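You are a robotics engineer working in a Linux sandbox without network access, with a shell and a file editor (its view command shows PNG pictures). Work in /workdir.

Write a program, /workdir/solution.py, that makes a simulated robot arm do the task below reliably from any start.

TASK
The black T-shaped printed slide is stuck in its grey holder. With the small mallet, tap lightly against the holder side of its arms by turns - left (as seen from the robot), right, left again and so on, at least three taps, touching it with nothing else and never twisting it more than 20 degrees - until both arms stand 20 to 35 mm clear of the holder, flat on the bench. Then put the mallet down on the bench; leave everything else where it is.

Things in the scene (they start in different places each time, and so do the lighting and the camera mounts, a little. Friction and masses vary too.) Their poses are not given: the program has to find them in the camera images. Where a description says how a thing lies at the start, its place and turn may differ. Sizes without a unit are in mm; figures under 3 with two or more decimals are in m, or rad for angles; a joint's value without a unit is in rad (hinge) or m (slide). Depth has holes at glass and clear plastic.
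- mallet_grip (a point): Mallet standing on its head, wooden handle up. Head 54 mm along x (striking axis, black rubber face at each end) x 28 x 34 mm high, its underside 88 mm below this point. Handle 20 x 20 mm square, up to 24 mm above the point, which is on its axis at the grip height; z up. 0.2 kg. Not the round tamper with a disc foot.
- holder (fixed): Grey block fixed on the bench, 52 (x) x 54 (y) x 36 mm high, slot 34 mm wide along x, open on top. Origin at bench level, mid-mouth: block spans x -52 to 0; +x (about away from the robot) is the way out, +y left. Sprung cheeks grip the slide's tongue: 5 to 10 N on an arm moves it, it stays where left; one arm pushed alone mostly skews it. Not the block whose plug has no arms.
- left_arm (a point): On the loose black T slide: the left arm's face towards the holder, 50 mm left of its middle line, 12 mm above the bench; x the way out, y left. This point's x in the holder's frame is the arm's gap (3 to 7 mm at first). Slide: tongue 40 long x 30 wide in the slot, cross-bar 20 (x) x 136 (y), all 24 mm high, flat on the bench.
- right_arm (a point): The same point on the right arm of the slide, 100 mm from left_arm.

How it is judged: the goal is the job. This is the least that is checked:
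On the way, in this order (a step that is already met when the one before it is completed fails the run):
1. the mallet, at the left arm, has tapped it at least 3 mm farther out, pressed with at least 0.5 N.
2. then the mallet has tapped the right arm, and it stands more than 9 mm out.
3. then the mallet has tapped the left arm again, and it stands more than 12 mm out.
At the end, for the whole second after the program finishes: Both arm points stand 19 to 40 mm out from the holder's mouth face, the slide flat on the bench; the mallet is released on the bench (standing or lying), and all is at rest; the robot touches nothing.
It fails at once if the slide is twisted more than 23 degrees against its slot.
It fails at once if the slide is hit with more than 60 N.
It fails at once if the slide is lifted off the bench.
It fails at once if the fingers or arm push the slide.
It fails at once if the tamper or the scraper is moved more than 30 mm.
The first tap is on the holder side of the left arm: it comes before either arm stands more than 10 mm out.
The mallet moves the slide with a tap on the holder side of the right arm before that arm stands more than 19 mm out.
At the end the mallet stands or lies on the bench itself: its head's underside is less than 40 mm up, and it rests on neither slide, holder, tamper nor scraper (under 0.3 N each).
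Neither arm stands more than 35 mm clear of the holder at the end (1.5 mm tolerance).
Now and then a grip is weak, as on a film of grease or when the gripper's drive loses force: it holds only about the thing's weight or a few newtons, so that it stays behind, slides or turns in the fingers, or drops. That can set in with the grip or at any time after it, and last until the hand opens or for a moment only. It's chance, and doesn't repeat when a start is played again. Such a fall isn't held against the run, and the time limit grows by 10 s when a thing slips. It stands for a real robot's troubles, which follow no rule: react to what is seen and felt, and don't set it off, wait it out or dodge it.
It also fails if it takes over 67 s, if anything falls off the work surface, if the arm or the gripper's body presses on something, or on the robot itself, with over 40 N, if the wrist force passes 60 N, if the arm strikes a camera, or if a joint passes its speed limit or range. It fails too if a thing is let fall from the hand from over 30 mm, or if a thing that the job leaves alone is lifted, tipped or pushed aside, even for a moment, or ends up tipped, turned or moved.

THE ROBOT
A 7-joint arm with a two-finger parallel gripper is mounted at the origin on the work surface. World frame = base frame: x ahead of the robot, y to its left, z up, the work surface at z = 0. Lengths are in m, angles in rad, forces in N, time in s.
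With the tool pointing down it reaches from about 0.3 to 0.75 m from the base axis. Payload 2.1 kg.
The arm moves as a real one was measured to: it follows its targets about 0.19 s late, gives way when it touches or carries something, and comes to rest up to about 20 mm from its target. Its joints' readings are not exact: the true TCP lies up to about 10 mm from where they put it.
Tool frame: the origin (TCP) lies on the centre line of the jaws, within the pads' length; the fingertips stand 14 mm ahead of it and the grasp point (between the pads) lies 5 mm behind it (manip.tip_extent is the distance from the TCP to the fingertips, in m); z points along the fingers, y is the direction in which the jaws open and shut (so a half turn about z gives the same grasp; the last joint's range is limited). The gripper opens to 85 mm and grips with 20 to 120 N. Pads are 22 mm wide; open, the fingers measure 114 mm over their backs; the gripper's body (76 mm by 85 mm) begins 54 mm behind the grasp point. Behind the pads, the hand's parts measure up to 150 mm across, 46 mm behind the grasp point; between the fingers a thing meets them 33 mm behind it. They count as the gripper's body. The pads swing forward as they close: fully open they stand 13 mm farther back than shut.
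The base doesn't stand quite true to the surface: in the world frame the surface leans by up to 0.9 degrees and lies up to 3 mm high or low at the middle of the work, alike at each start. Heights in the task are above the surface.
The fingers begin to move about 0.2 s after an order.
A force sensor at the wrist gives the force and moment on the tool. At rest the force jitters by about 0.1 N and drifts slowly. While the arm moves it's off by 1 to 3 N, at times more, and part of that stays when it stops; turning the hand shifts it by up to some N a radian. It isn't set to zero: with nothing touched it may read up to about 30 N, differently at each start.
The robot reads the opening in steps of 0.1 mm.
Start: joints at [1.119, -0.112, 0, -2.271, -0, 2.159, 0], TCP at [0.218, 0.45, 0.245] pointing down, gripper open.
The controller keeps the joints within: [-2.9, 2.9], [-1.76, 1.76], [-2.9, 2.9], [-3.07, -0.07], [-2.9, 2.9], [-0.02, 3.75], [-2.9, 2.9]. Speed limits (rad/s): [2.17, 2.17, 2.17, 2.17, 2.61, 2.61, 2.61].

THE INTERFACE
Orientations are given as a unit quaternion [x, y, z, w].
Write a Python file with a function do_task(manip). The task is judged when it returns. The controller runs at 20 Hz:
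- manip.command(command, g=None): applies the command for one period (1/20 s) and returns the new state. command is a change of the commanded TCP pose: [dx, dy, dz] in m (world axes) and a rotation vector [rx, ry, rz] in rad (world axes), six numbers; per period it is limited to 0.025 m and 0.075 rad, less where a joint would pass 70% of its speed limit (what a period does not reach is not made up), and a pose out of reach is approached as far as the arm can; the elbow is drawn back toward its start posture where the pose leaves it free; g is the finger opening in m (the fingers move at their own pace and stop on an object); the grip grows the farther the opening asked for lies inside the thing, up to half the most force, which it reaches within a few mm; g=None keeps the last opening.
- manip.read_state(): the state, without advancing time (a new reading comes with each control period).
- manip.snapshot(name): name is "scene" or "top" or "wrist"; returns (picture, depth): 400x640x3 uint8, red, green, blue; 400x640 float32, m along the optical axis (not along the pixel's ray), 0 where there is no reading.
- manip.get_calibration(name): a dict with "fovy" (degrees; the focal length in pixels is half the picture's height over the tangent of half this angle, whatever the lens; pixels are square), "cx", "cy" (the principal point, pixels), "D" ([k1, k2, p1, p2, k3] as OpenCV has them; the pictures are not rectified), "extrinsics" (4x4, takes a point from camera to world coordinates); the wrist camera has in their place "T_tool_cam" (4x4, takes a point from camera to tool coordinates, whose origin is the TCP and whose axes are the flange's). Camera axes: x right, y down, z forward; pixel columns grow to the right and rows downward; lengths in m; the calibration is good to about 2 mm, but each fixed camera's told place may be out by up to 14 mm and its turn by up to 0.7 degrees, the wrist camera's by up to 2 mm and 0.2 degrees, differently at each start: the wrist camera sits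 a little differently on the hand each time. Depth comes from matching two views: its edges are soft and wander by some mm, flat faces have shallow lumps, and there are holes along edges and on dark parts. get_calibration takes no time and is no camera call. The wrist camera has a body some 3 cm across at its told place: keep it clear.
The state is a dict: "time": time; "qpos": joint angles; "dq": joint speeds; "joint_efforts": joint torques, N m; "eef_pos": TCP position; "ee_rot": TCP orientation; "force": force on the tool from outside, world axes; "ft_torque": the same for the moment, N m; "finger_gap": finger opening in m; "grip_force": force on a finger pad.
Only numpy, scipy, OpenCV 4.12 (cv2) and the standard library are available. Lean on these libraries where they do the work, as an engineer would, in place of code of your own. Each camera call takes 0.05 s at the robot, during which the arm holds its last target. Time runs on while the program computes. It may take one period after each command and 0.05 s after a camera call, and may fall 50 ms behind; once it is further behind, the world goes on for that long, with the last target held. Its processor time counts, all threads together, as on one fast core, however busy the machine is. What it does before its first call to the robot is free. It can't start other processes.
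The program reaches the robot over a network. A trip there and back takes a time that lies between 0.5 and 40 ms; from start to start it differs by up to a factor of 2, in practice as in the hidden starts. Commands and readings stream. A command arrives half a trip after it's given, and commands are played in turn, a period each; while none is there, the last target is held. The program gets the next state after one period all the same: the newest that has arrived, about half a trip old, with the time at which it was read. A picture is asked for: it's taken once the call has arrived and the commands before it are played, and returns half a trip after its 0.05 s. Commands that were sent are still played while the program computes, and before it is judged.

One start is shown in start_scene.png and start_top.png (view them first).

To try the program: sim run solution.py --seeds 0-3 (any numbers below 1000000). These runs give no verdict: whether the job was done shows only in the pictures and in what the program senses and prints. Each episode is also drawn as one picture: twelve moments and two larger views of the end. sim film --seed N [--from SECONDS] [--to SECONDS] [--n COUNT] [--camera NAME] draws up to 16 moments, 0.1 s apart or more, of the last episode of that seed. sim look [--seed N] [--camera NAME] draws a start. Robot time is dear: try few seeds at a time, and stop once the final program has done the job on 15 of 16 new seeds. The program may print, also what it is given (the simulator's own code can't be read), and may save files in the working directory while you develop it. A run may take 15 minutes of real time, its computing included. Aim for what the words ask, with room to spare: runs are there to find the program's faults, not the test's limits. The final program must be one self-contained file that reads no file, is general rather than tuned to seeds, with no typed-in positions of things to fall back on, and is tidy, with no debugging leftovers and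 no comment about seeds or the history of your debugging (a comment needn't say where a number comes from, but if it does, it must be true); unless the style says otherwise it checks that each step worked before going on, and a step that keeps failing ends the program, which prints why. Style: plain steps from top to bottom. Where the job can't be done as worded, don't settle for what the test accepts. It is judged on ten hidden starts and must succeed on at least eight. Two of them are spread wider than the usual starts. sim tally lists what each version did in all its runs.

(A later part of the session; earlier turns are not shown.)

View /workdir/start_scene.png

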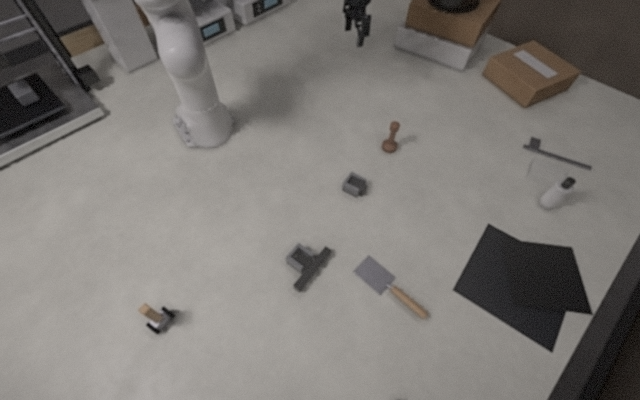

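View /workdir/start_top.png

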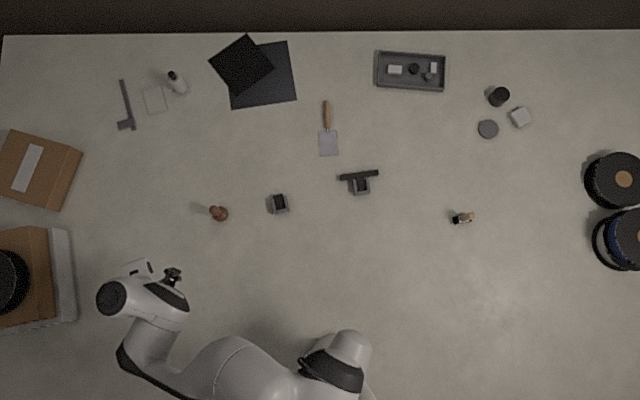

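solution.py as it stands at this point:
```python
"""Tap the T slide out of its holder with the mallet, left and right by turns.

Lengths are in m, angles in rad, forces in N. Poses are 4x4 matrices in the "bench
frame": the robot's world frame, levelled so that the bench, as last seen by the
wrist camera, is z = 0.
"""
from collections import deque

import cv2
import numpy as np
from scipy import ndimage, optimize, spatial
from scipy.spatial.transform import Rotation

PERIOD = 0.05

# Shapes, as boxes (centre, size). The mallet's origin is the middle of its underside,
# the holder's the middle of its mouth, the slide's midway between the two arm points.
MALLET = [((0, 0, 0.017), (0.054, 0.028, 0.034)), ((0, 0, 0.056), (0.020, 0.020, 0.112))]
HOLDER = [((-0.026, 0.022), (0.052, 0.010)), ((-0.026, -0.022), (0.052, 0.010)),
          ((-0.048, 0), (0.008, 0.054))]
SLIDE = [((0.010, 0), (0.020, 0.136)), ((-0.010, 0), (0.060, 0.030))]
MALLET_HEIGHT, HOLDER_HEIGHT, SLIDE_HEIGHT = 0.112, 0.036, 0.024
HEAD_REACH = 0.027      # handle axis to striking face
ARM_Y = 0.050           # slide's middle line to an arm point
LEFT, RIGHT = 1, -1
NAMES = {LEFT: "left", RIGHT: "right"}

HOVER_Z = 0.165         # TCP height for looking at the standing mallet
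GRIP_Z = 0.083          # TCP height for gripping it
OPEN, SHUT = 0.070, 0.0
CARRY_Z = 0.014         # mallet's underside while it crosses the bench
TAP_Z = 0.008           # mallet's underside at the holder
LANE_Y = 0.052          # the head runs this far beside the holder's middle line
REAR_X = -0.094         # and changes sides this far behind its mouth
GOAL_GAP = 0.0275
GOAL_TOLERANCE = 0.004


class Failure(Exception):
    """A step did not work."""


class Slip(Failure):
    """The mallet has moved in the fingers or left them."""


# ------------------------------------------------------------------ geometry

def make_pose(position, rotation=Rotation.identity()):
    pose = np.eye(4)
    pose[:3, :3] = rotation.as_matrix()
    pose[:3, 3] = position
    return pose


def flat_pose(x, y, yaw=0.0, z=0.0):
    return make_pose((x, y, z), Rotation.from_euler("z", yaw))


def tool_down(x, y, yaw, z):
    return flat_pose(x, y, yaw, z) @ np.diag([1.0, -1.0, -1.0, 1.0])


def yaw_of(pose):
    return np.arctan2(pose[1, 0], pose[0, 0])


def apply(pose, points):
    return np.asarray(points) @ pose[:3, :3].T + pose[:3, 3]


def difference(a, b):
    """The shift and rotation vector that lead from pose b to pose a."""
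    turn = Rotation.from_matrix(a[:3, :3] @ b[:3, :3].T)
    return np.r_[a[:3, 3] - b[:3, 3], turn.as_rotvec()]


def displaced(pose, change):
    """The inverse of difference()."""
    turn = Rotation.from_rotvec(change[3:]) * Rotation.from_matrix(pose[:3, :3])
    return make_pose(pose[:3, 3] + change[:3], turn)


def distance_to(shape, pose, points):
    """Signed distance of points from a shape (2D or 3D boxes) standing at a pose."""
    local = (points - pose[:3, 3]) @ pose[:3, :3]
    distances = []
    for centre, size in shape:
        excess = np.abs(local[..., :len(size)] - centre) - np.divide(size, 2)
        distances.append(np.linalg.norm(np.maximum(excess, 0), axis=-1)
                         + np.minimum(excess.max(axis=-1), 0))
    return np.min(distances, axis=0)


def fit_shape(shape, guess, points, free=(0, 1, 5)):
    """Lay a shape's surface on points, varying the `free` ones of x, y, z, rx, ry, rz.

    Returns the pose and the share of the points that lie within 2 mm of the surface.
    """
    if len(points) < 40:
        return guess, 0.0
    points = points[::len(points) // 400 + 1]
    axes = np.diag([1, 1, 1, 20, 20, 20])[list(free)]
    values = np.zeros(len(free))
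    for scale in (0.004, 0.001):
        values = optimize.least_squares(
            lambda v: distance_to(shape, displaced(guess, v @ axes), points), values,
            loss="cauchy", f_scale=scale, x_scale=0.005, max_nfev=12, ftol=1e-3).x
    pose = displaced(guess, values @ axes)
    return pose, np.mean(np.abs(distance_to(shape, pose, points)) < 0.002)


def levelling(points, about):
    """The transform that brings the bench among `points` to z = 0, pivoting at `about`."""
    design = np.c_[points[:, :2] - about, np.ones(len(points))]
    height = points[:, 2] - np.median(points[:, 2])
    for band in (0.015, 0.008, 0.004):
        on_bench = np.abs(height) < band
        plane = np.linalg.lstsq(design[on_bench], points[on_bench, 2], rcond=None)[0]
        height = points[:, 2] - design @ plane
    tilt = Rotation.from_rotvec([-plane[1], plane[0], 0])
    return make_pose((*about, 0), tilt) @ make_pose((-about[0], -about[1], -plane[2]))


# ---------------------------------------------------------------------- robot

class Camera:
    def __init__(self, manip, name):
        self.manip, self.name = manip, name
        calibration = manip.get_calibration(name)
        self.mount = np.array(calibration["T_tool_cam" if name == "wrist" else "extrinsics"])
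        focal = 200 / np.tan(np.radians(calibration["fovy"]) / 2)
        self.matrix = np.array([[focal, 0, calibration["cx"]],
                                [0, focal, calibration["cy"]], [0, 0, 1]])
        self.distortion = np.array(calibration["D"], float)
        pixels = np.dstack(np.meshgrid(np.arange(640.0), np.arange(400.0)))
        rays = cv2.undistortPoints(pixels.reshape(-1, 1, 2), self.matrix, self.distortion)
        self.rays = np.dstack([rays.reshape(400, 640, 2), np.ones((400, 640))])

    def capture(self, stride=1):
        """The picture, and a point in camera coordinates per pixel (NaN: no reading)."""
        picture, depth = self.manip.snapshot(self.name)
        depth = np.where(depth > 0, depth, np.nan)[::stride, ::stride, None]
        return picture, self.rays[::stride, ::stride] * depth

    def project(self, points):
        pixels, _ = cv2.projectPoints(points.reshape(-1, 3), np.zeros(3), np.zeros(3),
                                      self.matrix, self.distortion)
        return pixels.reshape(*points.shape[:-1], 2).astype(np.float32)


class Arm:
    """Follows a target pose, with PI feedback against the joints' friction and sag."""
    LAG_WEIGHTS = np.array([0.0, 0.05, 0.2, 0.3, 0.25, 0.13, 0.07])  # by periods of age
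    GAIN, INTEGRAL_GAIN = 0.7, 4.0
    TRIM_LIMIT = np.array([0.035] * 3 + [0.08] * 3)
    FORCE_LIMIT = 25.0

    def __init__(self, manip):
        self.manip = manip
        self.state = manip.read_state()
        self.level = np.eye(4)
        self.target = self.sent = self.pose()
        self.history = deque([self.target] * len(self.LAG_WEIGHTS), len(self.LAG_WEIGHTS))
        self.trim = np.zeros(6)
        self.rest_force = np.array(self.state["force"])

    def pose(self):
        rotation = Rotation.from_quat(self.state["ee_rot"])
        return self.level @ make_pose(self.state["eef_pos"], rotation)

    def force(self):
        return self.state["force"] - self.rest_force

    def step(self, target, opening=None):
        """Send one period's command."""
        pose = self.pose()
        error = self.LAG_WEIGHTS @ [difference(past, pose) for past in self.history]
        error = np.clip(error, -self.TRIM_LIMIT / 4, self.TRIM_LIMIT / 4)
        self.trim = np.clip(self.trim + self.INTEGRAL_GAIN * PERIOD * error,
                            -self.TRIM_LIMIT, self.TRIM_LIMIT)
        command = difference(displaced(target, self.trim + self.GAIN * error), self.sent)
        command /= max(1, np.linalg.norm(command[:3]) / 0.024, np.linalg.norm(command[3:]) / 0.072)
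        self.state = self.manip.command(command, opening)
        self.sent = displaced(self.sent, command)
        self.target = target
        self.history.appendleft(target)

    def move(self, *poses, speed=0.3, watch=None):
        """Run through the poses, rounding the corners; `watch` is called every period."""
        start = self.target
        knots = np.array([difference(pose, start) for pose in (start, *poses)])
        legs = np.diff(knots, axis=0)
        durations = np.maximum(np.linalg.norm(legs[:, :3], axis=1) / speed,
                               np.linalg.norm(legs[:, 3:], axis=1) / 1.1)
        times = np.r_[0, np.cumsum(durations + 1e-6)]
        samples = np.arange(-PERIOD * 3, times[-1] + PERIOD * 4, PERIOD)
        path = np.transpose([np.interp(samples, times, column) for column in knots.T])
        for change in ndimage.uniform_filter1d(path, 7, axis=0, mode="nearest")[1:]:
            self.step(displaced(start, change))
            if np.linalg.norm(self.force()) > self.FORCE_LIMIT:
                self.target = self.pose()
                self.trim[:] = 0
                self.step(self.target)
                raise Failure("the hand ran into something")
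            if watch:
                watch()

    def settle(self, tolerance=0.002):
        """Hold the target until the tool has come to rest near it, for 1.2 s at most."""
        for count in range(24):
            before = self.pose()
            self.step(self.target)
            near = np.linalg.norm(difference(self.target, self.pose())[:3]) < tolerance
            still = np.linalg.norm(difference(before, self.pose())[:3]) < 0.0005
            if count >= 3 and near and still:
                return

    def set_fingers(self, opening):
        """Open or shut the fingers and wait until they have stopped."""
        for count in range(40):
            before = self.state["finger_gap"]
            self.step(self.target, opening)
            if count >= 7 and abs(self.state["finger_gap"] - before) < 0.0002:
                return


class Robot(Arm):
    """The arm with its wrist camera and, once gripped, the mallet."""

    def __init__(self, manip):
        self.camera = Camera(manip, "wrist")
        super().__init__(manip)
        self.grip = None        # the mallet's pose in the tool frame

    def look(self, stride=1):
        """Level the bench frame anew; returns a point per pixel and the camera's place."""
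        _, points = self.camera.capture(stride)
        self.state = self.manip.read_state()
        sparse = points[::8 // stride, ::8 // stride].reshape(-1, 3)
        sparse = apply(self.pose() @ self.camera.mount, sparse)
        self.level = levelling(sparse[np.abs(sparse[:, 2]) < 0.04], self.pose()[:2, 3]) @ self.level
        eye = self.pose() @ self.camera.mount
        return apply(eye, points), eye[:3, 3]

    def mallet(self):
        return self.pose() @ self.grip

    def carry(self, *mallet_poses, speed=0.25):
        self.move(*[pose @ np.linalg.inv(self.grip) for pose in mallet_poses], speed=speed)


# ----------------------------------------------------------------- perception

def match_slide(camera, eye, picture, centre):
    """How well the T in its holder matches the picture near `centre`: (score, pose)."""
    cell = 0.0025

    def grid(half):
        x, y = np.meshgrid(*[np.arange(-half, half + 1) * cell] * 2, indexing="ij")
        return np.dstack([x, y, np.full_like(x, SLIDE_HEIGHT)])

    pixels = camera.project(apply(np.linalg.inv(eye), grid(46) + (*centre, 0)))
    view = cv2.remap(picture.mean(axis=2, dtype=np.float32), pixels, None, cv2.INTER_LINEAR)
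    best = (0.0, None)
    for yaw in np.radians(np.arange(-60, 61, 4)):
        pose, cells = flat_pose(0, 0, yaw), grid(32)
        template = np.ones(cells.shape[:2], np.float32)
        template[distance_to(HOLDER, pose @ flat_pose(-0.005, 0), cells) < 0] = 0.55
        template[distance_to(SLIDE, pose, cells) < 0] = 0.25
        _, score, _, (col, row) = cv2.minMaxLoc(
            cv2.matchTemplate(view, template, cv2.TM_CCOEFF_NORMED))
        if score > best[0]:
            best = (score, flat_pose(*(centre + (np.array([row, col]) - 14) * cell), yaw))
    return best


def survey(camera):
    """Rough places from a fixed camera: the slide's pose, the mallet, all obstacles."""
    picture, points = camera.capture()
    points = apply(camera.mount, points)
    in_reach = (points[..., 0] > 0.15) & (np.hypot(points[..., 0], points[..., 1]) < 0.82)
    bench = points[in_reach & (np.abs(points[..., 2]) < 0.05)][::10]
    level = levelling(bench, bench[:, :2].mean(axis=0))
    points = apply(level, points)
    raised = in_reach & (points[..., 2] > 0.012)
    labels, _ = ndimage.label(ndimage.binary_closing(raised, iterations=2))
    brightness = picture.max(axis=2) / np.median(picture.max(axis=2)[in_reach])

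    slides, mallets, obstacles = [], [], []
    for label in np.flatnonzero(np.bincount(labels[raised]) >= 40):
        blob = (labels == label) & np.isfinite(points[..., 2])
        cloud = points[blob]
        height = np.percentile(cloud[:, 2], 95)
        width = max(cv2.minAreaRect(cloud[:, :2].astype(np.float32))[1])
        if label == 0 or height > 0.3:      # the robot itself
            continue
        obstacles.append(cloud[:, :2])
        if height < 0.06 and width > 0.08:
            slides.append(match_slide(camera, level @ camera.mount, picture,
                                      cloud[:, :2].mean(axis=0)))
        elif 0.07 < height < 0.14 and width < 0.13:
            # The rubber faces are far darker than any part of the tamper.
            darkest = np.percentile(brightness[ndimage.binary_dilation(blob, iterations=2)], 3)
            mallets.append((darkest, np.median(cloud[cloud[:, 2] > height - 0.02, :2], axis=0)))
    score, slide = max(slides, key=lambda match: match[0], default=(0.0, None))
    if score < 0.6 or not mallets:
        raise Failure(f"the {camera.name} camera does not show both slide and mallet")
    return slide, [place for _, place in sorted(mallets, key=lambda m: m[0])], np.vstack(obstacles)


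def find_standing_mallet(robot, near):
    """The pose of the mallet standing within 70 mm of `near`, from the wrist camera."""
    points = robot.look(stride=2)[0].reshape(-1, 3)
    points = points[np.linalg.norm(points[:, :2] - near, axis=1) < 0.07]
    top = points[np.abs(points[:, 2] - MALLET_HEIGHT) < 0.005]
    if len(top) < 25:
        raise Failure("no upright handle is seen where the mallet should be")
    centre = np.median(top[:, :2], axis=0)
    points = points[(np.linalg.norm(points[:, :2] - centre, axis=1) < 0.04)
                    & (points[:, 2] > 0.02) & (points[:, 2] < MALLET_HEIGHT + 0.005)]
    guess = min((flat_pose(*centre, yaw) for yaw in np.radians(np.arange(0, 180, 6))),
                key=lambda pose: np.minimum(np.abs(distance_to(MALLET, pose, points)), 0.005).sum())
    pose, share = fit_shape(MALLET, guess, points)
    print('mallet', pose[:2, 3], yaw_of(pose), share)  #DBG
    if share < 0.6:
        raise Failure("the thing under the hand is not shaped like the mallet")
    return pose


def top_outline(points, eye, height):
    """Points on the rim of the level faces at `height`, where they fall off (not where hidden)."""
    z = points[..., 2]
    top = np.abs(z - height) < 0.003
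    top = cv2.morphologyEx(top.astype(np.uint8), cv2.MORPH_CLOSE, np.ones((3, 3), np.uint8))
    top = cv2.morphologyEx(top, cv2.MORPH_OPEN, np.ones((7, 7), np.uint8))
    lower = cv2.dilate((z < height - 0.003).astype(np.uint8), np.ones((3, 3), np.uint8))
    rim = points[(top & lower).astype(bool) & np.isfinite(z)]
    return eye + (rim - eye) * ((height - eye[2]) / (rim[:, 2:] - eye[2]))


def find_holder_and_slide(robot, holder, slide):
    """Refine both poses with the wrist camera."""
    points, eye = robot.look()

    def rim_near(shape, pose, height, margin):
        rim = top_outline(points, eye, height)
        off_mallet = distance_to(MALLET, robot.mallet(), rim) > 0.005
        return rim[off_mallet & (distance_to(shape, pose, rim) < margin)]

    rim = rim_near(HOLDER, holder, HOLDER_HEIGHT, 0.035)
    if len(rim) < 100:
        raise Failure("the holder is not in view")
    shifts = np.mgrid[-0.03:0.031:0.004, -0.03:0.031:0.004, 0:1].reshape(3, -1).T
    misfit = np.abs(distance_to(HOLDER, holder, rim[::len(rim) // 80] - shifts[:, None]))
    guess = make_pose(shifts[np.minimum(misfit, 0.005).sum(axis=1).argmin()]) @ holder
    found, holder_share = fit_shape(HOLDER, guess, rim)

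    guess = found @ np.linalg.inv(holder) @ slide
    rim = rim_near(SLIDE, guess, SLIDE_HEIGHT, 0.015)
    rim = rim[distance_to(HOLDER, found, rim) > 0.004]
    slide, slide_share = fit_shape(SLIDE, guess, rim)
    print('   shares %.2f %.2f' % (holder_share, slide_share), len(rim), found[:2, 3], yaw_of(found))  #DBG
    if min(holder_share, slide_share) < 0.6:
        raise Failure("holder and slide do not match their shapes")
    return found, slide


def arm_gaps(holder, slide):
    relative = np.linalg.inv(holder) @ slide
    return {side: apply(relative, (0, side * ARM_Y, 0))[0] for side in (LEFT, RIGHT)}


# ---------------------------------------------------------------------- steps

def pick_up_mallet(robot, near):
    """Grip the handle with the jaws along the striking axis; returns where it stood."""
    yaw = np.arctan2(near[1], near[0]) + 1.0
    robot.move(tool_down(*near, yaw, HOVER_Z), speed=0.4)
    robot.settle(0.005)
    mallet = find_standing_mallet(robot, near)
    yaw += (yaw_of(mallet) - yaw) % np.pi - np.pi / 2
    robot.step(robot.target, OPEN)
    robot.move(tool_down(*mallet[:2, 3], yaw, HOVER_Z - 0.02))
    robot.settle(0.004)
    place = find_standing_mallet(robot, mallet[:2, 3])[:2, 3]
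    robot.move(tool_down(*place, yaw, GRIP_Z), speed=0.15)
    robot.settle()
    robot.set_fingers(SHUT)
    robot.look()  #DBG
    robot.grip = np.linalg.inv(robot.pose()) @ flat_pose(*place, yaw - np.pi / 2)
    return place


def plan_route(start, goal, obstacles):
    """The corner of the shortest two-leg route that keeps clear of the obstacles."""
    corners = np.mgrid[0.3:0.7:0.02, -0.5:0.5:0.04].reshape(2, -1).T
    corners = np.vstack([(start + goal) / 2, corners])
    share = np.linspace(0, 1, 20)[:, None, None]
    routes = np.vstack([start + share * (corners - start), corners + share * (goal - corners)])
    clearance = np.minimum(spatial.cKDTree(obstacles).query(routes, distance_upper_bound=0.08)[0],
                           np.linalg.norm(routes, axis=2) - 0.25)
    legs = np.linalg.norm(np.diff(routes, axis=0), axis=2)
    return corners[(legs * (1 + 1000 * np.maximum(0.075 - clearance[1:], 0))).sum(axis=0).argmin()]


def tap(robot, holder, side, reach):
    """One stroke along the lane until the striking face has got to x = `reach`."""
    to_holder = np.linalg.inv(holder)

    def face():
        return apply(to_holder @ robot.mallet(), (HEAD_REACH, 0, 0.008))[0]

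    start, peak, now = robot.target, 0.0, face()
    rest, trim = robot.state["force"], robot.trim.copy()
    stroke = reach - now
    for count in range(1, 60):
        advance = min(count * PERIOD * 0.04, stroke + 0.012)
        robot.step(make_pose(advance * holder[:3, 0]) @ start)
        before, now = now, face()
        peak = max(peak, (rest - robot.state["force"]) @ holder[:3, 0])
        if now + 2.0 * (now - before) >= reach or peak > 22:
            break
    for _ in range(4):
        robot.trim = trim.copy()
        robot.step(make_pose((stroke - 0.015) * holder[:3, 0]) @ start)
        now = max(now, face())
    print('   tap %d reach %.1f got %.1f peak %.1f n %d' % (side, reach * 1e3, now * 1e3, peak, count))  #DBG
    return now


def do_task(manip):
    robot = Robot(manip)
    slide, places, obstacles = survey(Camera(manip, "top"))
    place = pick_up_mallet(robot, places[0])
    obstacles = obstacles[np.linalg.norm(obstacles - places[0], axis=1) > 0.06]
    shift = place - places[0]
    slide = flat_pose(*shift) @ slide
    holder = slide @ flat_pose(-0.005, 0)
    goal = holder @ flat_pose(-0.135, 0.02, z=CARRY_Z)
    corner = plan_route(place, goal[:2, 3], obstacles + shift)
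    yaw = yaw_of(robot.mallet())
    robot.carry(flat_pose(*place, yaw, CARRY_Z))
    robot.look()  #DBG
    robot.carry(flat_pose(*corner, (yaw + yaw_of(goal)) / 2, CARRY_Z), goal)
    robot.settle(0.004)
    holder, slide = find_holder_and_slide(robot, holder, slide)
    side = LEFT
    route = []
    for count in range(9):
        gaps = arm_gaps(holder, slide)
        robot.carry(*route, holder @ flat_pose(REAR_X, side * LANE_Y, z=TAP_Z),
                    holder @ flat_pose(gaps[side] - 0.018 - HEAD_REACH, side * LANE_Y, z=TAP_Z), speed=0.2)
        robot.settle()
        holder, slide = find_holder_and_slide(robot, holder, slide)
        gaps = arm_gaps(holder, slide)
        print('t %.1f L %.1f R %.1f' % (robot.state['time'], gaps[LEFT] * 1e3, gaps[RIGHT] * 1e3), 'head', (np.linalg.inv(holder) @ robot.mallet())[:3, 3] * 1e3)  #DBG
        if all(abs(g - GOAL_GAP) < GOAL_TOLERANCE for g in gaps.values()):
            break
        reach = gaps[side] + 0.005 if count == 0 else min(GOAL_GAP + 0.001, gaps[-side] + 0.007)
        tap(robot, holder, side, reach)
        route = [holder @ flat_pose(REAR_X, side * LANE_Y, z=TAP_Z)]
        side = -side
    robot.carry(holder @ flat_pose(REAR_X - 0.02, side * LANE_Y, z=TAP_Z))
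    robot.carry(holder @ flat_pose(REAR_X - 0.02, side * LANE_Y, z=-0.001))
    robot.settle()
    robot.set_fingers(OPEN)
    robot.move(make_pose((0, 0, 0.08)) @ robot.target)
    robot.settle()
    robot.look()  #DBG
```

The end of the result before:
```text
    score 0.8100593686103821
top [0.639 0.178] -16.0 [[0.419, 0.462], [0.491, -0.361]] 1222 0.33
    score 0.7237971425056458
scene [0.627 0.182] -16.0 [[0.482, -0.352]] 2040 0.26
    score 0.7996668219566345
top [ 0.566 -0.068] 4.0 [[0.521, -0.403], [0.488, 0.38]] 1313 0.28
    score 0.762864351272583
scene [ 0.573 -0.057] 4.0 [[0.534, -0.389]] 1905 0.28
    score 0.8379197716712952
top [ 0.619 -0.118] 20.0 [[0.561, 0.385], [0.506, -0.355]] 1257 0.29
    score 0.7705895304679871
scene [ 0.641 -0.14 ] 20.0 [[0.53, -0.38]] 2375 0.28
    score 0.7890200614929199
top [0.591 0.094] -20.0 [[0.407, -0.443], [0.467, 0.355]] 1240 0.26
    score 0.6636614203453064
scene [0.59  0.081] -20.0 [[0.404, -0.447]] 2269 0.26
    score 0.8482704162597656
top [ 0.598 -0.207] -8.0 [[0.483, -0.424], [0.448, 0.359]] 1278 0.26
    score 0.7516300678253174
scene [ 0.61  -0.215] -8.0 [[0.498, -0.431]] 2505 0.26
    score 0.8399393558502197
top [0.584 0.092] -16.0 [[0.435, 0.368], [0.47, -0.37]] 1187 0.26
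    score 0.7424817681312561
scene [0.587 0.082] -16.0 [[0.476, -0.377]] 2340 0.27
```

```bash
cd /workdir; python3 - <<'E'
s=open('solution.py').read()
s=s.replace("""        knots = np.array([difference(pose, start) for pose in (start, *poses)])
        legs = np.diff(knots, axis=0)
""","""        legs = np.array([difference(end, begin) for begin, end in zip((start, *poses), poses)])
        knots = np.vstack([np.zeros(6), np.cumsum(legs, axis=0)])
""")
open('solution.py','w').write(s)
E
cat > go.sh <<'E'
cat solution.py wrap.txt > dev.py; sim run dev.py --seeds $1
E
sh go.sh 0
```

```text
seed 0: ran (20.53 s, 0.53 s of it while the program computed)
  peaks (forces smoothed over 0.04 s; joint_speed as a share of its limit): {'wrist_N': 20.01, 'joint_speed': 0.62}
  printed:
    mallet [ 0.4005 -0.4589] 1.5969380443894938 0.9314720812182741
    mallet [ 0.401  -0.4556] 1.5954372715962897 0.9246376811594202
       shares 0.99 0.94 617 [0.5788 0.0897] -0.33968391997102493
       shares 0.80 0.77 689 [0.5792 0.0907] -0.3775890218779037
    t 15.5 L 6.3 R 7.2 head [-45.3378  49.9148  11.1537]
       tap 1 reach 11.3 got 9.0 peak 0.6 n 13
    Traceback (most recent call last):
      File "/workdir/dev.py", line 491, in do_task
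        try: _do(m)
             ~~~^^^
      File "/workdir/dev.py", line 455, in do_task
        holder, slide = find_holder_and_slide(robot, holder, slide)
                        ~~~~~~~~~~~~~~~~~~~~~^^^^^^^^^^^^^^^^^^^^^^
      File "/workdir/dev.py", line 353, in find_holder_and_slide
        raise Failure("the holder is not in view")
    program.Failure: the holder is not in view
    
    d/r_221106773.pkl end 19.1417
seed 0 drawn, picture: /workdir/pics/film_9_0.png
1 run
```

```bash
cd /workdir; cat > show.py <<'E'
import sys,pickle,glob,os
from solution import *
def load(fn=None):
    fn=fn or max(glob.glob('d/r_*'),key=os.path.getmtime);return pickle.load(open(fn,'rb'))
class F:
    def __init__(s,o):s.o=o;s.i=0
    def get_calibration(s,n):return s.o['cal'][n]
    def snapshot(s,n):return s.o['pics'][s.i][1:3]
    def read_state(s):return s.o['pics'][s.i][3]
def pics(o,idx,out='a.png'):
    f=F(o);rows=[]
    for i in idx:
        f.i=i;r=Robot(f);P,e=r.look()
        h=cv2.applyColorMap(np.nan_to_num(np.clip((P[...,2]+.01)/.1*255,0,255)).astype('u1'),cv2.COLORMAP_TURBO)
        im=(255*(o['pics'][i][1][...,::-1]/200.)**.7).clip(0,255).astype('u1').copy();cv2.putText(im,'%d t=%.1f'%(i,f.read_state()['time']),(5,20),0,.6,(0,0,255))
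        rows.append(np.hstack([im,h]))
    cv2.imwrite(out,np.vstack(rows))
def trace(o,t0,t1,n=1):
    np.set_printoptions(precision=1,suppress=True,linewidth=220)
    for c,g,s,T,L,G in o['log'][::n]:
        if t0<=s['time']<=t1:
            P=L@make_pose(s['eef_pos'],Rotation.from_quat(s['ee_rot']));d=difference(P,T)
            print('%.2f'%s['time'],T[:3,3]*1e3,P[:3,3]*1e3,np.degrees(d[3:]),'F',s['force']-o['log'][0][2]['force'],'gap %.1f %.0f'%(s['finger_gap']*1e3,s['grip_force']))
E
python3 -c "
from show import *
o=load();print(len(o['pics']));pics(o,[4,5,6,7]);trace(o,3,20,2)"
```

View /workdir/a.png

```text
8
3.01 [ 406.2 -442.2  165. ] [ 405.4 -446.7  165. ] [-3.3  1.6  0.8] F [ 0.5 -5.2  0.6] gap 85.3 0
3.11 [ 406.2 -442.2  165. ] [ 408.5 -457.9  150.6] [-3.   2.8  0.1] F [ 4.2 -1.3 -1.1] gap 85.3 0
3.21 [ 406.2 -442.2  165. ] [ 410.1 -461.   140.8] [-2.6  3.2 -0.1] F [ 2.3 -2.6 -2.4] gap 85.3 0
3.31 [ 406.2 -442.2  165. ] [ 411.3 -460.5  140.5] [-2.1  2.9 -0.1] F [ 3.  -2.2 -1.3] gap 85.3 0
3.41 [ 406.2 -442.2  165. ] [ 412.5 -459.3  145.1] [-1.5  2.2 -0.3] F [ 1.4 -1.9 -0.3] gap 85.3 0
3.51 [ 406.2 -442.2  165. ] [ 413.4 -457.6  151.5] [-0.8  1.3 -0.4] F [ 3.1 -1.  -1.2] gap 85.3 0
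3.61 [ 406.2 -442.2  165. ] [ 412.9 -456.3  157.8] [-0.3  0.7 -0.4] F [ 2.4 -1.3 -1.5] gap 85.3 0
3.71 [ 406.2 -442.2  165. ] [ 410.5 -454.6  162.6] [ 0.   0.2 -0.3] F [ 2.4 -2.5 -0.1] gap 85.3 0
3.81 [ 406.2 -442.2  165. ] [ 406.9 -451.5  166. ] [ 0.3 -0.   0.1] F [ 2.5 -2.1 -0.4] gap 85.3 0
3.91 [ 406.2 -442.2  165. ] [ 404.  -446.8  167.5] [ 0.6 -0.   0.7] F [ 2.7 -1.4 -0.3] gap 85.3 0
4.01 [ 406.2 -442.2  165. ] [ 403.  -441.   166.9] [0.9 0.1 1.2] F [ 1.9 -0.5 -0. ] gap 85.3 0
4.11 [ 406.2 -442.2  165. ] [ 404.2 -436.6  165.2] [1.  0.3 1.2] F [ 2.6 -1.1  0.2] gap 85.3 0
4.29 [ 406.2 -442.2  165. ] [ 407.  -438.9  170. ] [ 0.8 -0.1  0.5] F [ 2.5 -1.1 -0.2] gap 85.3 0
4.39 [ 405.9 -443.1  163.9] [ 406.4 -441.4  169.8] [ 0.5 -0.2  0.6] F [ 1.8 -1.1 -0.1] gap 85.3 0
4.49 [ 404.4 -447.3  158.9] [ 404.7 -443.4  168.7] [ 0.3 -0.2  2.4] F [ 2.6 -1.  -0.2] gap 84.0 0
4.59 [ 402.8 -452.1  153.2] [ 402.9 -444.5  165.9] [ 0.3 -0.3  3.7] F [ 2.9 -1.4 -0.6] gap 71.2 0
4.69 [ 401.2 -456.8  147.5] [ 401.  -446.1  161.3] [ 0.3 -0.3  4. ] F [ 1.7 -2.4  0.8] gap 70.0 0
4.79 [ 400.5 -458.9  145. ] [ 399.1 -449.6  154.3] [ 0.1 -0.2  2.6] F [ 2.2 -1.9 -0.2] gap 70.0 0
4.89 [ 400.5 -458.9  145. ] [ 396.6 -453.4  145.6] [-0.   0.1  0.5] F [ 2.6 -2.1  0.1] gap 70.0 0
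4.99 [ 400.5 -458.9  145. ] [ 395.3 -456.4  138.7] [ 0.   0.3 -0.6] F [ 3.1 -2.1 -0.6] gap 70.0 0
5.09 [ 400.5 -458.9  145. ] [ 396.8 -459.1  136.4] [ 0.1  0.2 -0.9] F [ 1.8 -1.9 -1.8] gap 70.0 0
5.19 [ 400.5 -458.9  145. ] [ 401.  -461.6  139. ] [-0.2 -0.2 -0.7] F [ 1.8 -3.4 -0.4] gap 70.0 0
5.29 [ 400.5 -458.9  145. ] [ 405.5 -463.9  142.8] [-0.6 -0.5 -0.2] F [ 3.2 -2.7 -0.1] gap 70.0 0
5.39 [ 400.5 -458.9  145. ] [ 407.6 -464.6  144.7] [-0.8 -0.6  0.1] F [ 2.6 -1.6  0.1] gap 70.0 0
5.49 [ 400.5 -458.9  145. ] [ 407.  -464.1  144.6] [-0.7 -0.4  0.2] F [ 2.7 -2.2  0.4] gap 70.0 0
5.59 [ 400.5 -458.9  145. ] [ 404.8 -463.5  143.7] [-0.4 -0.1  0.1] F [ 1.7 -1.4  0.1] gap 70.0 0
5.69 [ 400.5 -458.9  145. ] [ 402.4 -463.1  142.9] [-0.1  0.1 -0.1] F [ 2.6 -2.1  0.3] gap 70.0 0
5.79 [ 400.5 -458.9  145. ] [ 400.7 -462.7  142.9] [ 0.   0.1 -0.2] F [ 2.6 -2.6  0.1] gap 70.0 0
5.89 [ 400.5 -458.9  145. ] [ 400.2 -461.5  143.9] [ 0.1  0.1 -0.1] F [ 2.3 -2.6  0.1] gap 70.0 0
6.08 [ 400.5 -458.9  145. ] [ 401.6 -457.5  146.3] [-0.2 -0.1  0. ] F [ 2.5 -1.2  0.1] gap 70.0 0
6.17 [ 400.6 -458.7  141.8] [ 402.3 -456.3  146.9] [-0.1 -0.1  0.1] F [ 2.5 -1.5  0.5] gap 70.0 0
6.28 [ 400.6 -458.3  134.3] [ 401.6 -456.1  146.2] [ 0.  -0.2  0. ] F [ 2.4 -1.9  0.1] gap 70.0 0
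6.38 [ 400.7 -457.7  122.5] [ 398.6 -455.3  143.5] [ 0.3 -0.  -0.2] F [ 3.1 -2.1  0.2] gap 70.0 0
6.47 [ 400.8 -456.9  107.6] [ 395.1 -454.   136.9] [ 0.7  0.2 -0.4] F [ 1.4 -1.7  1.5] gap 70.0 0
6.58 [ 400.9 -456.3   95.2] [ 394.4 -454.   124.1] [ 0.6  0.3 -0.4] F [ 0.9 -2.6  0.9] gap 70.0 0
6.67 [ 400.9 -455.9   87.1] [ 396.3 -454.2  106.1] [ 0.2  0.3 -0.1] F [ 2.6 -2.4  0.7] gap 70.0 0
6.78 [ 401.  -455.7   83.3] [ 399.3 -453.5   87.8] [-0.   0.4  0.2] F [ 2.3 -2.5 -1. ] gap 70.0 0
6.88 [ 401.  -455.6   83. ] [ 400.9 -452.    73.3] [-0.1  0.6  0.5] F [ 3.4 -2.  -0.2] gap 70.0 0
6.97 [ 401.  -455.6   83. ] [ 400.6 -451.2   67.1] [0.1 0.6 0.5] F [ 2.7 -1.5 -1.6] gap 70.0 0
7.08 [ 401.  -455.6   83. ] [ 400.6 -454.5   69.5] [-0.   0.3  0.2] F [ 2.5 -1.5  0.1] gap 70.0 0
7.17 [ 401.  -455.6   83. ] [ 401.4 -459.8   74.8] [-0.4 -0.2 -0.1] F [ 1.9 -1.4  0.3] gap 70.0 0
7.28 [ 401.  -455.6   83. ] [ 402.3 -463.2   79.8] [-0.7 -0.7 -0.4] F [ 2.3 -2.7 -0.5] gap 70.0 0
7.38 [ 401.  -455.6   83. ] [ 403.7 -463.    83.6] [-0.7 -0.9 -0.3] F [ 2.9 -2.1  0.2] gap 70.0 0
7.47 [ 401.  -455.6   83. ] [ 404.9 -459.6   85.3] [-0.4 -0.7  0. ] F [ 2.4 -1.5  0.2] gap 70.0 0
7.58 [ 401.  -455.6   83. ] [ 405.7 -455.7   84.8] [-0.1 -0.3  0.2] F [ 3.2 -1.3 -0.9] gap 70.0 0
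7.67 [ 401.  -455.6   83. ] [ 405.2 -453.6   83.6] [ 0.1 -0.   0.2] F [ 2.5 -1.5 -0.3] gap 70.0 0
7.78 [ 401.  -455.6   83. ] [ 403.  -453.8   82.5] [0.1 0.1 0.1] F [ 2.7 -1.1 -0.3] gap 70.0 0
7.88 [ 401.  -455.6   83. ] [ 400.  -455.8   82. ] [ 0.2  0.2 -0.1] F [ 2.7 -1.1  0.1] gap 70.0 0
7.97 [ 401.  -455.6   83. ] [ 397.7 -457.7   81.9] [ 0.2  0.2 -0.4] F [ 1.7 -2.4 -0.3] gap 70.0 0
8.07 [ 401.  -455.6   83. ] [ 397.4 -457.9   81.8] [ 0.2  0.2 -0.3] F [ 2.4 -1.6 -0.2] gap 70.0 0
8.18 [ 401.  -455.6   83. ] [ 399.2 -456.3   81.7] [ 0.3  0.1 -0. ] F [ 1.8 -1.5 -0.1] gap 70.0 0
8.28 [ 401.  -455.6   83. ] [ 402.  -453.9   82. ] [0.3 0.1 0.2] F [ 2.8 -1.6 -0.3] gap 61.8 0
8.38 [ 401.  -455.6   83. ] [ 403.9 -452.6   82.7] [0.2 0.1 0.3] F [ 2.7 -2.1 -0.5] gap 47.0 0
8.47 [ 401.  -455.6   83. ] [ 403.6 -453.2   83.3] [0.1 0.1 0.2] F [ 2.5 -1.8  0.2] gap 31.8 0
8.57 [ 401.  -455.6   83. ] [ 401.4 -455.3   83.8] [ 0.1  0.1 -0. ] F [ 1.7 -1.5 -2.4] gap 19.3 61
8.81 [ 401.  -455.6   83. ] [ 399.6 -456.7   84.7] [ 0.1  0.1 -0.3] F [ 2.9 -1.9  0.5] gap 19.3 61
8.91 [ 400.6 -455.9   87. ] [ 399.7 -456.6   84.7] [ 0.1  0.1 -0.1] F [ 2.6 -2.4  0.1] gap 19.3 61
9.01 [ 400.2 -456.2   91.5] [ 399.9 -456.5   84.8] [0.  0.1 0.1] F [ 2.3 -2.2 -1.4] gap 19.3 61
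9.11 [ 399.8 -456.5   96. ] [ 400.5 -456.2   85.1] [-0.1  0.   0.3] F [ 2.  -2.1 -2.5] gap 19.3 61
9.29 [ 399.6 -456.7   98.7] [ 402.3 -457.9   89.4] [-0.2 -0.2  0.2] F [ 3.2 -2.  -2.9] gap 19.3 61
9.39 [ 400.1 -451.4   98.7] [ 402.4 -458.8   95. ] [-0.3 -0.4 -0.3] F [ 1.7 -2.2 -1.4] gap 19.3 61
9.49 [ 401.1 -438.9   98.7] [ 401.7 -457.7   99. ] [-0.3 -0.4 -1.1] F [ 1.9 -2.9 -1.4] gap 19.3 61
9.59 [ 402.7 -419.3   98.7] [ 401.2 -450.9  100.4] [-0.1 -0.2 -2. ] F [ 3.8 -3.9 -0.6] gap 19.3 61
9.69 [ 404.8 -394.4   98.7] [ 401.2 -435.    98.9] [ 0.5  0.3 -2.7] F [ 3.  -4.  -1.8] gap 19.3 61
9.79 [ 406.9 -369.5   98.7] [ 402.6 -410.    96.6] [ 1.3  0.8 -2.9] F [ 1.  -2.  -1.9] gap 19.3 61
9.89 [ 409.  -344.6   98.7] [ 407.6 -380.7   95.5] [ 1.3  1.  -2.7] F [ 0.3 -2.  -3.2] gap 19.3 61
9.99 [ 411.1 -319.7   98.7] [ 413.8 -349.7   96.3] [ 0.8  0.7 -2.3] F [ 1.   1.4 -4.1] gap 19.3 61
10.09 [ 413.2 -294.8   98.7] [ 417.5 -318.8   98.7] [ 0.3  0.3 -2. ] F [ 4.3 -0.8 -2.1] gap 19.3 61
10.19 [ 415.3 -269.9   98.7] [ 416.6 -291.6  101.5] [ 0.1  0.1 -1.9] F [ 2.   2.  -1.4] gap 19.3 61
10.29 [ 417.4 -245.    98.7] [ 412.3 -269.4  103.3] [ 0.   0.1 -2.1] F [ 2.  -1.3 -1.1] gap 19.3 61
10.39 [ 419.5 -220.1   98.7] [ 408.6 -250.4  103.2] [ 0.   0.2 -2.4] F [ 1.5 -1.  -2.5] gap 19.3 61
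10.49 [ 421.6 -195.1   98.7] [ 409.2 -230.3  101.5] [ 0.   0.2 -2.5] F [ 1.8 -3.6 -1.9] gap 19.3 61
10.59 [ 423.7 -170.2   98.7] [ 415.1 -205.5   99. ] [ 0.   0.2 -2.5] F [ 1.7 -2.  -1.3] gap 19.3 61
10.69 [ 425.8 -145.3   98.7] [ 423.4 -175.8   97. ] [ 0.   0.2 -2.2] F [ 4.4 -2.6  0. ] gap 19.3 61
10.79 [ 427.8 -120.4   98.7] [ 430.1 -144.7   96.4] [ 0.1  0.2 -2. ] F [-0.5 -3.2 -1.6] gap 19.3 61
10.89 [429.9 -95.5  98.7] [ 432.7 -117.    97.4] [-0.   0.3 -1.7] F [ 3.9 -1.  -2.5] gap 19.3 61
10.99 [432.  -70.6  98.7] [431.3 -95.2  99.4] [-0.2  0.3 -1.8] F [ 1.9 -0.3 -2.7] gap 19.3 61
11.09 [434.1 -45.7  98.7] [428.5 -77.3 101.3] [-0.5  0.2 -2. ] F [ 1.9 -2.7 -2.3] gap 19.3 61
11.19 [436.2 -20.8  98.7] [427.5 -58.6 102.4] [-0.7  0.1 -2.2] F [-0.5 -0.6 -2.8] gap 19.3 61
11.29 [438.7   3.9  98.7] [429.6 -34.9 102.6] [-0.8 -0.1 -3.1] F [ 0.7 -2.5 -2.2] gap 19.3 61
11.39 [441.7  28.1  98.7] [432.1  -6.1 103. ] [-0.8 -0.4 -4.8] F [ 1.3 -1.7 -2.6] gap 19.3 61
11.49 [445.3  52.   98.7] [434.1  24.5 103.3] [-0.6 -0.6 -6.6] F [ 0.7  1.  -5.8] gap 19.3 61
11.59 [449.3  75.5  98.7] [437.8  53.2 103.3] [-0.3 -0.8 -9.2] F [-0.1  1.1 -1.7] gap 19.3 61
11.69 [453.3  99.   98.7] [443.4  77.7 102.7] [  0.1  -0.9 -10.6] F [ 0.  -1.5  0. ] gap 19.3 61
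11.79 [457.1 120.8  98.7] [450.8  97.1 101.1] [  0.4  -1.  -10.3] F [-0.4 -0.7 -1.5] gap 19.3 61
11.89 [459.7 136.   98.7] [457.5 113.6  98.6] [ 0.4 -0.8 -8.2] F [ 1.1 -2.1 -3.4] gap 19.3 61
11.99 [461.1 144.4  98.7] [462.2 129.6  96.1] [ 0.3 -0.2 -5.2] F [ 0.9  0.2 -2.5] gap 19.3 61
12.09 [461.4 146.1  98.7] [464.4 144.8  94.7] [ 0.3  0.2 -1.9] F [ 1.5  1.2 -3. ] gap 19.3 61
12.19 [461.4 146.1  98.7] [464.6 156.1  94.9] [0.4 0.4 0.4] F [ 0.3  0.8 -2.2] gap 19.3 61
12.29 [461.4 146.1  98.7] [463.9 160.7  95.4] [0.4 0.4 1.6] F [-1.2  1.8 -2.3] gap 19.3 61
12.39 [461.4 146.1  98.7] [464.6 158.2  95.2] [0.3 0.3 1.5] F [-1.   1.6 -2.7] gap 19.3 61
12.49 [461.4 146.1  98.7] [466.6 152.2  95.1] [0.1 0.3 0.9] F [-0.5  1.6 -2.2] gap 19.3 61
12.59 [461.4 146.1  98.7] [468.3 146.6  95.5] [-0.   0.2  0.3] F [-0.1  0.9 -2.2] gap 19.3 61
12.69 [461.4 146.1  98.7] [468.  142.6  96.4] [-0.2  0.1 -0. ] F [-0.  -0.6 -2.2] gap 19.3 61
12.79 [461.4 146.1  98.7] [465.5 142.2  97.6] [-0.4  0.1  0.1] F [-0.2  0.3 -2.4] gap 19.3 61
12.89 [461.4 146.1  98.7] [462.1 144.9  98.9] [-0.6 -0.   0.6] F [-0.7 -0.2 -2.3] gap 19.3 61
12.99 [461.4 146.1  98.7] [459.2 148.4  99.9] [-0.5 -0.   0.9] F [-0.5 -0.  -1.9] gap 19.3 61
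13.09 [461.4 146.1  98.7] [458.1 150.  100.3] [-0.4  0.   0.7] F [-0.3  1.3 -2. ] gap 19.3 61
13.19 [461.4 146.1  98.7] [458.7 147.9 100.2] [-0.3  0.1  0.2] F [ 0.1  1.2 -1.6] gap 19.3 61
13.43 [461.4 146.1  98.7] [462.8 140.1  90.2] [-0.9  1.1 -0.6] F [-0.   0.5 -1.7] gap 19.3 61
13.53 [465.3 147.9  98.2] [462.8 140.1  90.3] [-0.8  1.1 -0.6] F [-0.4  0.1 -2.7] gap 19.3 61
13.62 [474.2 152.2  97. ] [462.5 144.   92.1] [-0.5  1.  -0.4] F [-0.8 -0.3 -3.3] gap 19.3 61
13.72 [488.3 158.1  95.3] [463.9 150.3  95.7] [-0.2  0.6  0. ] F [-2.3  0.4 -2.5] gap 19.3 61
13.82 [506.6 161.7  93.8] [471.1 157.3 101. ] [ 0.  -0.2  0.4] F [-3.3  0.  -2.5] gap 19.3 61
13.93 [525.1 160.9  92.9] [486.6 163.4 106.4] [ 0.5 -1.3  0.3] F [-2.3 -0.4 -0.8] gap 19.3 61
14.03 [541.7 156.5  92.7] [506.9 165.9 107.1] [ 1.  -1.7 -0.3] F [-2.6  0.4 -0.6] gap 19.3 61
14.12 [553.1 152.5  92.7] [527.9 162.7 102.1] [ 0.9 -1.2 -0.7] F [-0.2  1.7 -1.1] gap 19.3 61
14.22 [559.1 150.4  92.7] [547.7 155.3  93.9] [ 0.5 -0.4 -0.8] F [ 1.2  1.2 -2.3] gap 19.3 61
14.32 [560.1 150.   92.7] [563.4 148.1  85.5] [ 0.1  0.2 -0.5] F [ 1.2  0.3 -2.8] gap 19.3 61
14.43 [560.1 150.   92.7] [572.9 146.6  85.7] [-0.   0.4 -0.2] F [ 1.1  0.  -1.9] gap 19.3 61
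14.53 [560.1 150.   92.7] [574.6 148.4  86.5] [0.  0.3 0.1] F [ 0.4 -0.  -1.4] gap 19.3 61
14.62 [560.1 150.   92.7] [573.3 152.7  86.4] [0.  0.3 0.5] F [-0.1 -0.1 -2.3] gap 19.3 61
14.72 [560.1 150.   92.7] [571.2 156.   86.6] [-0.1  0.4  0.9] F [-0.3  0.3 -2.1] gap 19.3 61
14.82 [560.1 150.   92.7] [568.4 155.7  87.7] [-0.2  0.4  1. ] F [-0.7  1.3 -2.1] gap 19.3 61
14.93 [560.1 150.   92.7] [565.5 151.5  89.9] [-0.4  0.4  0.8] F [-0.  -0.1 -3. ] gap 19.3 61
15.03 [560.1 150.   92.7] [562.4 145.9  92.7] [-0.7  0.3  0.4] F [-0.6 -0.5 -2.5] gap 19.3 61
15.12 [560.1 150.   92.7] [560.  143.6  95. ] [-0.6  0.3  0.1] F [ 0.4  1.3 -2.3] gap 19.3 60
15.22 [560.1 150.   92.7] [558.1 145.5  95.9] [-0.4  0.3 -0. ] F [-0.1  0.3 -1.5] gap 19.3 61
15.32 [560.1 150.   92.7] [556.6 148.9  95.5] [-0.2  0.4  0.1] F [-0.7  0.6 -2.9] gap 19.3 61
15.43 [560.1 150.   92.7] [555.9 151.7  95.2] [-0.2  0.3  0.2] F [ 0.2  0.7 -1.9] gap 19.3 61
15.66 [562.  149.3  92.7] [558.2 149.6  95.9] [0.1 0.1 0. ] F [ 1.  -0.1 -2.7] gap 19.3 61
15.76 [565.7 147.8  92.7] [558.8 147.7  95.9] [ 0.   0.1 -0.1] F [ 0.8  0.5 -2.1] gap 19.3 61
15.86 [569.4 146.4  92.7] [559.3 145.8  95.2] [-0.1  0.1 -0.3] F [-0.2  0.5 -2.2] gap 19.3 61
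15.96 [573.1 144.9  92.7] [560.2 144.6  93.9] [-0.1  0.1 -0.4] F [-0.5  0.6 -2.5] gap 19.3 61
16.06 [576.8 143.4  92.7] [563.8 144.4  93. ] [-0.1 -0.  -0.5] F [-0.  -0.1 -2.1] gap 19.3 61
16.16 [580.6 141.9  92.7] [571.2 144.4  92.6] [ 0.  -0.4 -0.5] F [-0.5  0.4 -2.1] gap 19.3 61
16.26 [584.3 140.5  92.7] [579.5 143.8  92.3] [ 0.1 -0.7 -0.4] F [-3.4  0.1 -0.1] gap 19.3 61
16.36 [573.7 144.7  92.7] [581.6 143.1  91.4] [ 0.2 -0.2 -0.4] F [-1.1  0.4 -0.2] gap 19.3 61
16.46 [573.7 144.7  92.7] [580.5 143.6  90.8] [ 0.2 -0.1 -0.3] F [-0.2 -0.1 -1.6] gap 19.3 61
16.56 [569.8 146.4  92.7] [578.5 144.5  90.1] [ 0.1  0.1 -0.1] F [-0.  -0.  -2.4] gap 19.3 61
16.66 [560.6 150.4  92.7] [574.4 145.8  89.9] [0.  0.3 0.5] F [ 0.3  0.2 -1.8] gap 19.3 61
16.76 [546.2 156.7  92.7] [566.7 148.6  90.6] [-0.1  0.5  1.4] F [ 0.1  0.6 -2.1] gap 19.3 61
16.86 [529.  162.1  92.7] [555.7 153.6  91.9] [-0.   0.5  2. ] F [ 1.7 -0.9 -1.6] gap 19.3 61
16.96 [515.  159.9  92.7] [540.8 160.5  93.3] [-0.   0.3  1.7] F [ 0.2 -0.5 -2. ] gap 19.3 61
17.06 [504.  150.   92.7] [522.6 166.1  94.1] [-0.1  0.1  1. ] F [ 0.7 -0.1 -1.1] gap 19.3 61
17.16 [496.  133.   92.7] [504.2 164.6  94.2] [-0.1  0.1  0.4] F [-1.3  4.2 -0.6] gap 19.3 61
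17.26 [488.6 114.4  92.7] [489.7 151.2  94.1] [-0.2  0.1 -0.6] F [-1.3  1.7 -1.9] gap 19.3 61
17.36 [482.7  96.4  92.7] [481.4 128.3  94.1] [-0.4  0.1 -1.6] F [-1.8  0.2 -2.9] gap 19.3 61
17.46 [483.9  81.5  92.7] [478.3 102.3  94.5] [-0.3  0.1 -1.7] F [-0.5  0.6 -3.5] gap 19.3 61
17.56 [492.5  69.8  92.7] [479.1  78.2  95. ] [-0.1 -0.  -1.3] F [-1.4  1.1 -4.8] gap 19.3 61
17.66 [506.7  62.1  92.7] [482.5  60.2  95.4] [ 0.2 -0.2 -1. ] F [-0.9  0.2 -2.1] gap 19.3 61
17.76 [518.2  57.5  92.7] [488.1  51.9  97.3] [ 0.2 -0.5 -0.5] F [-1.9 -1.5 -2.9] gap 19.3 61
17.86 [524.3  55.1  92.7] [500.   52.4  99.6] [ 0.2 -1.2 -0.1] F [-0.1  1.4 -2.2] gap 19.3 61
17.96 [525.4  54.6  92.7] [514.   53.7  99.5] [ 0.2 -1.7 -0. ] F [-0.6  2.1  0. ] gap 19.3 61
18.06 [525.4  54.6  92.7] [523.9  54.7  95.6] [ 0.1 -1.4  0. ] F [-0.   0.7 -1.8] gap 19.3 61
18.16 [525.4  54.6  92.7] [529.9  55.2  89.9] [-0.  -0.8  0. ] F [ 0.2  0.1 -3. ] gap 19.3 61
18.26 [525.4  54.6  92.7] [531.8  55.3  85. ] [-0.1 -0.1  0. ] F [ 0.5  0.  -2.8] gap 19.3 61
18.36 [525.4  54.6  92.7] [530.8  55.2  83.7] [-0.2  0.3  0. ] F [ 0.3 -0.1 -1.4] gap 19.3 61
18.46 [525.4  54.6  92.7] [530.3  55.2  84.9] [-0.2  0.4  0. ] F [-0.3  0.2 -2.5] gap 19.3 61
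18.56 [525.4  54.6  92.7] [531.   55.3  88.3] [-0.1  0.2  0. ] F [-1.2  0.5 -1.2] gap 19.3 61
18.66 [525.4  54.6  92.7] [531.8  55.5  92.8] [-0.1 -0.  -0. ] F [ 0.5  0.5 -2.5] gap 19.3 61
18.76 [525.4  54.6  92.7] [531.1  55.6  95.9] [-0.  -0.2 -0. ] F [ 0.2  0.4 -1.2] gap 19.3 61
18.86 [525.4  54.6  92.7] [528.1  55.2  96.2] [ 0.  -0.1 -0. ] F [ 0.3  1.3 -1.8] gap 19.3 61
18.96 [525.4  54.6  92.7] [524.1  54.5  94.1] [-0.   0.2 -0. ] F [ 0.2  0.7 -2. ] gap 19.3 61
19.06 [525.4  54.6  92.7] [521.  54.  92.] [-0.1  0.6 -0. ] F [-0.4 -0.1 -2.2] gap 19.3 61
```

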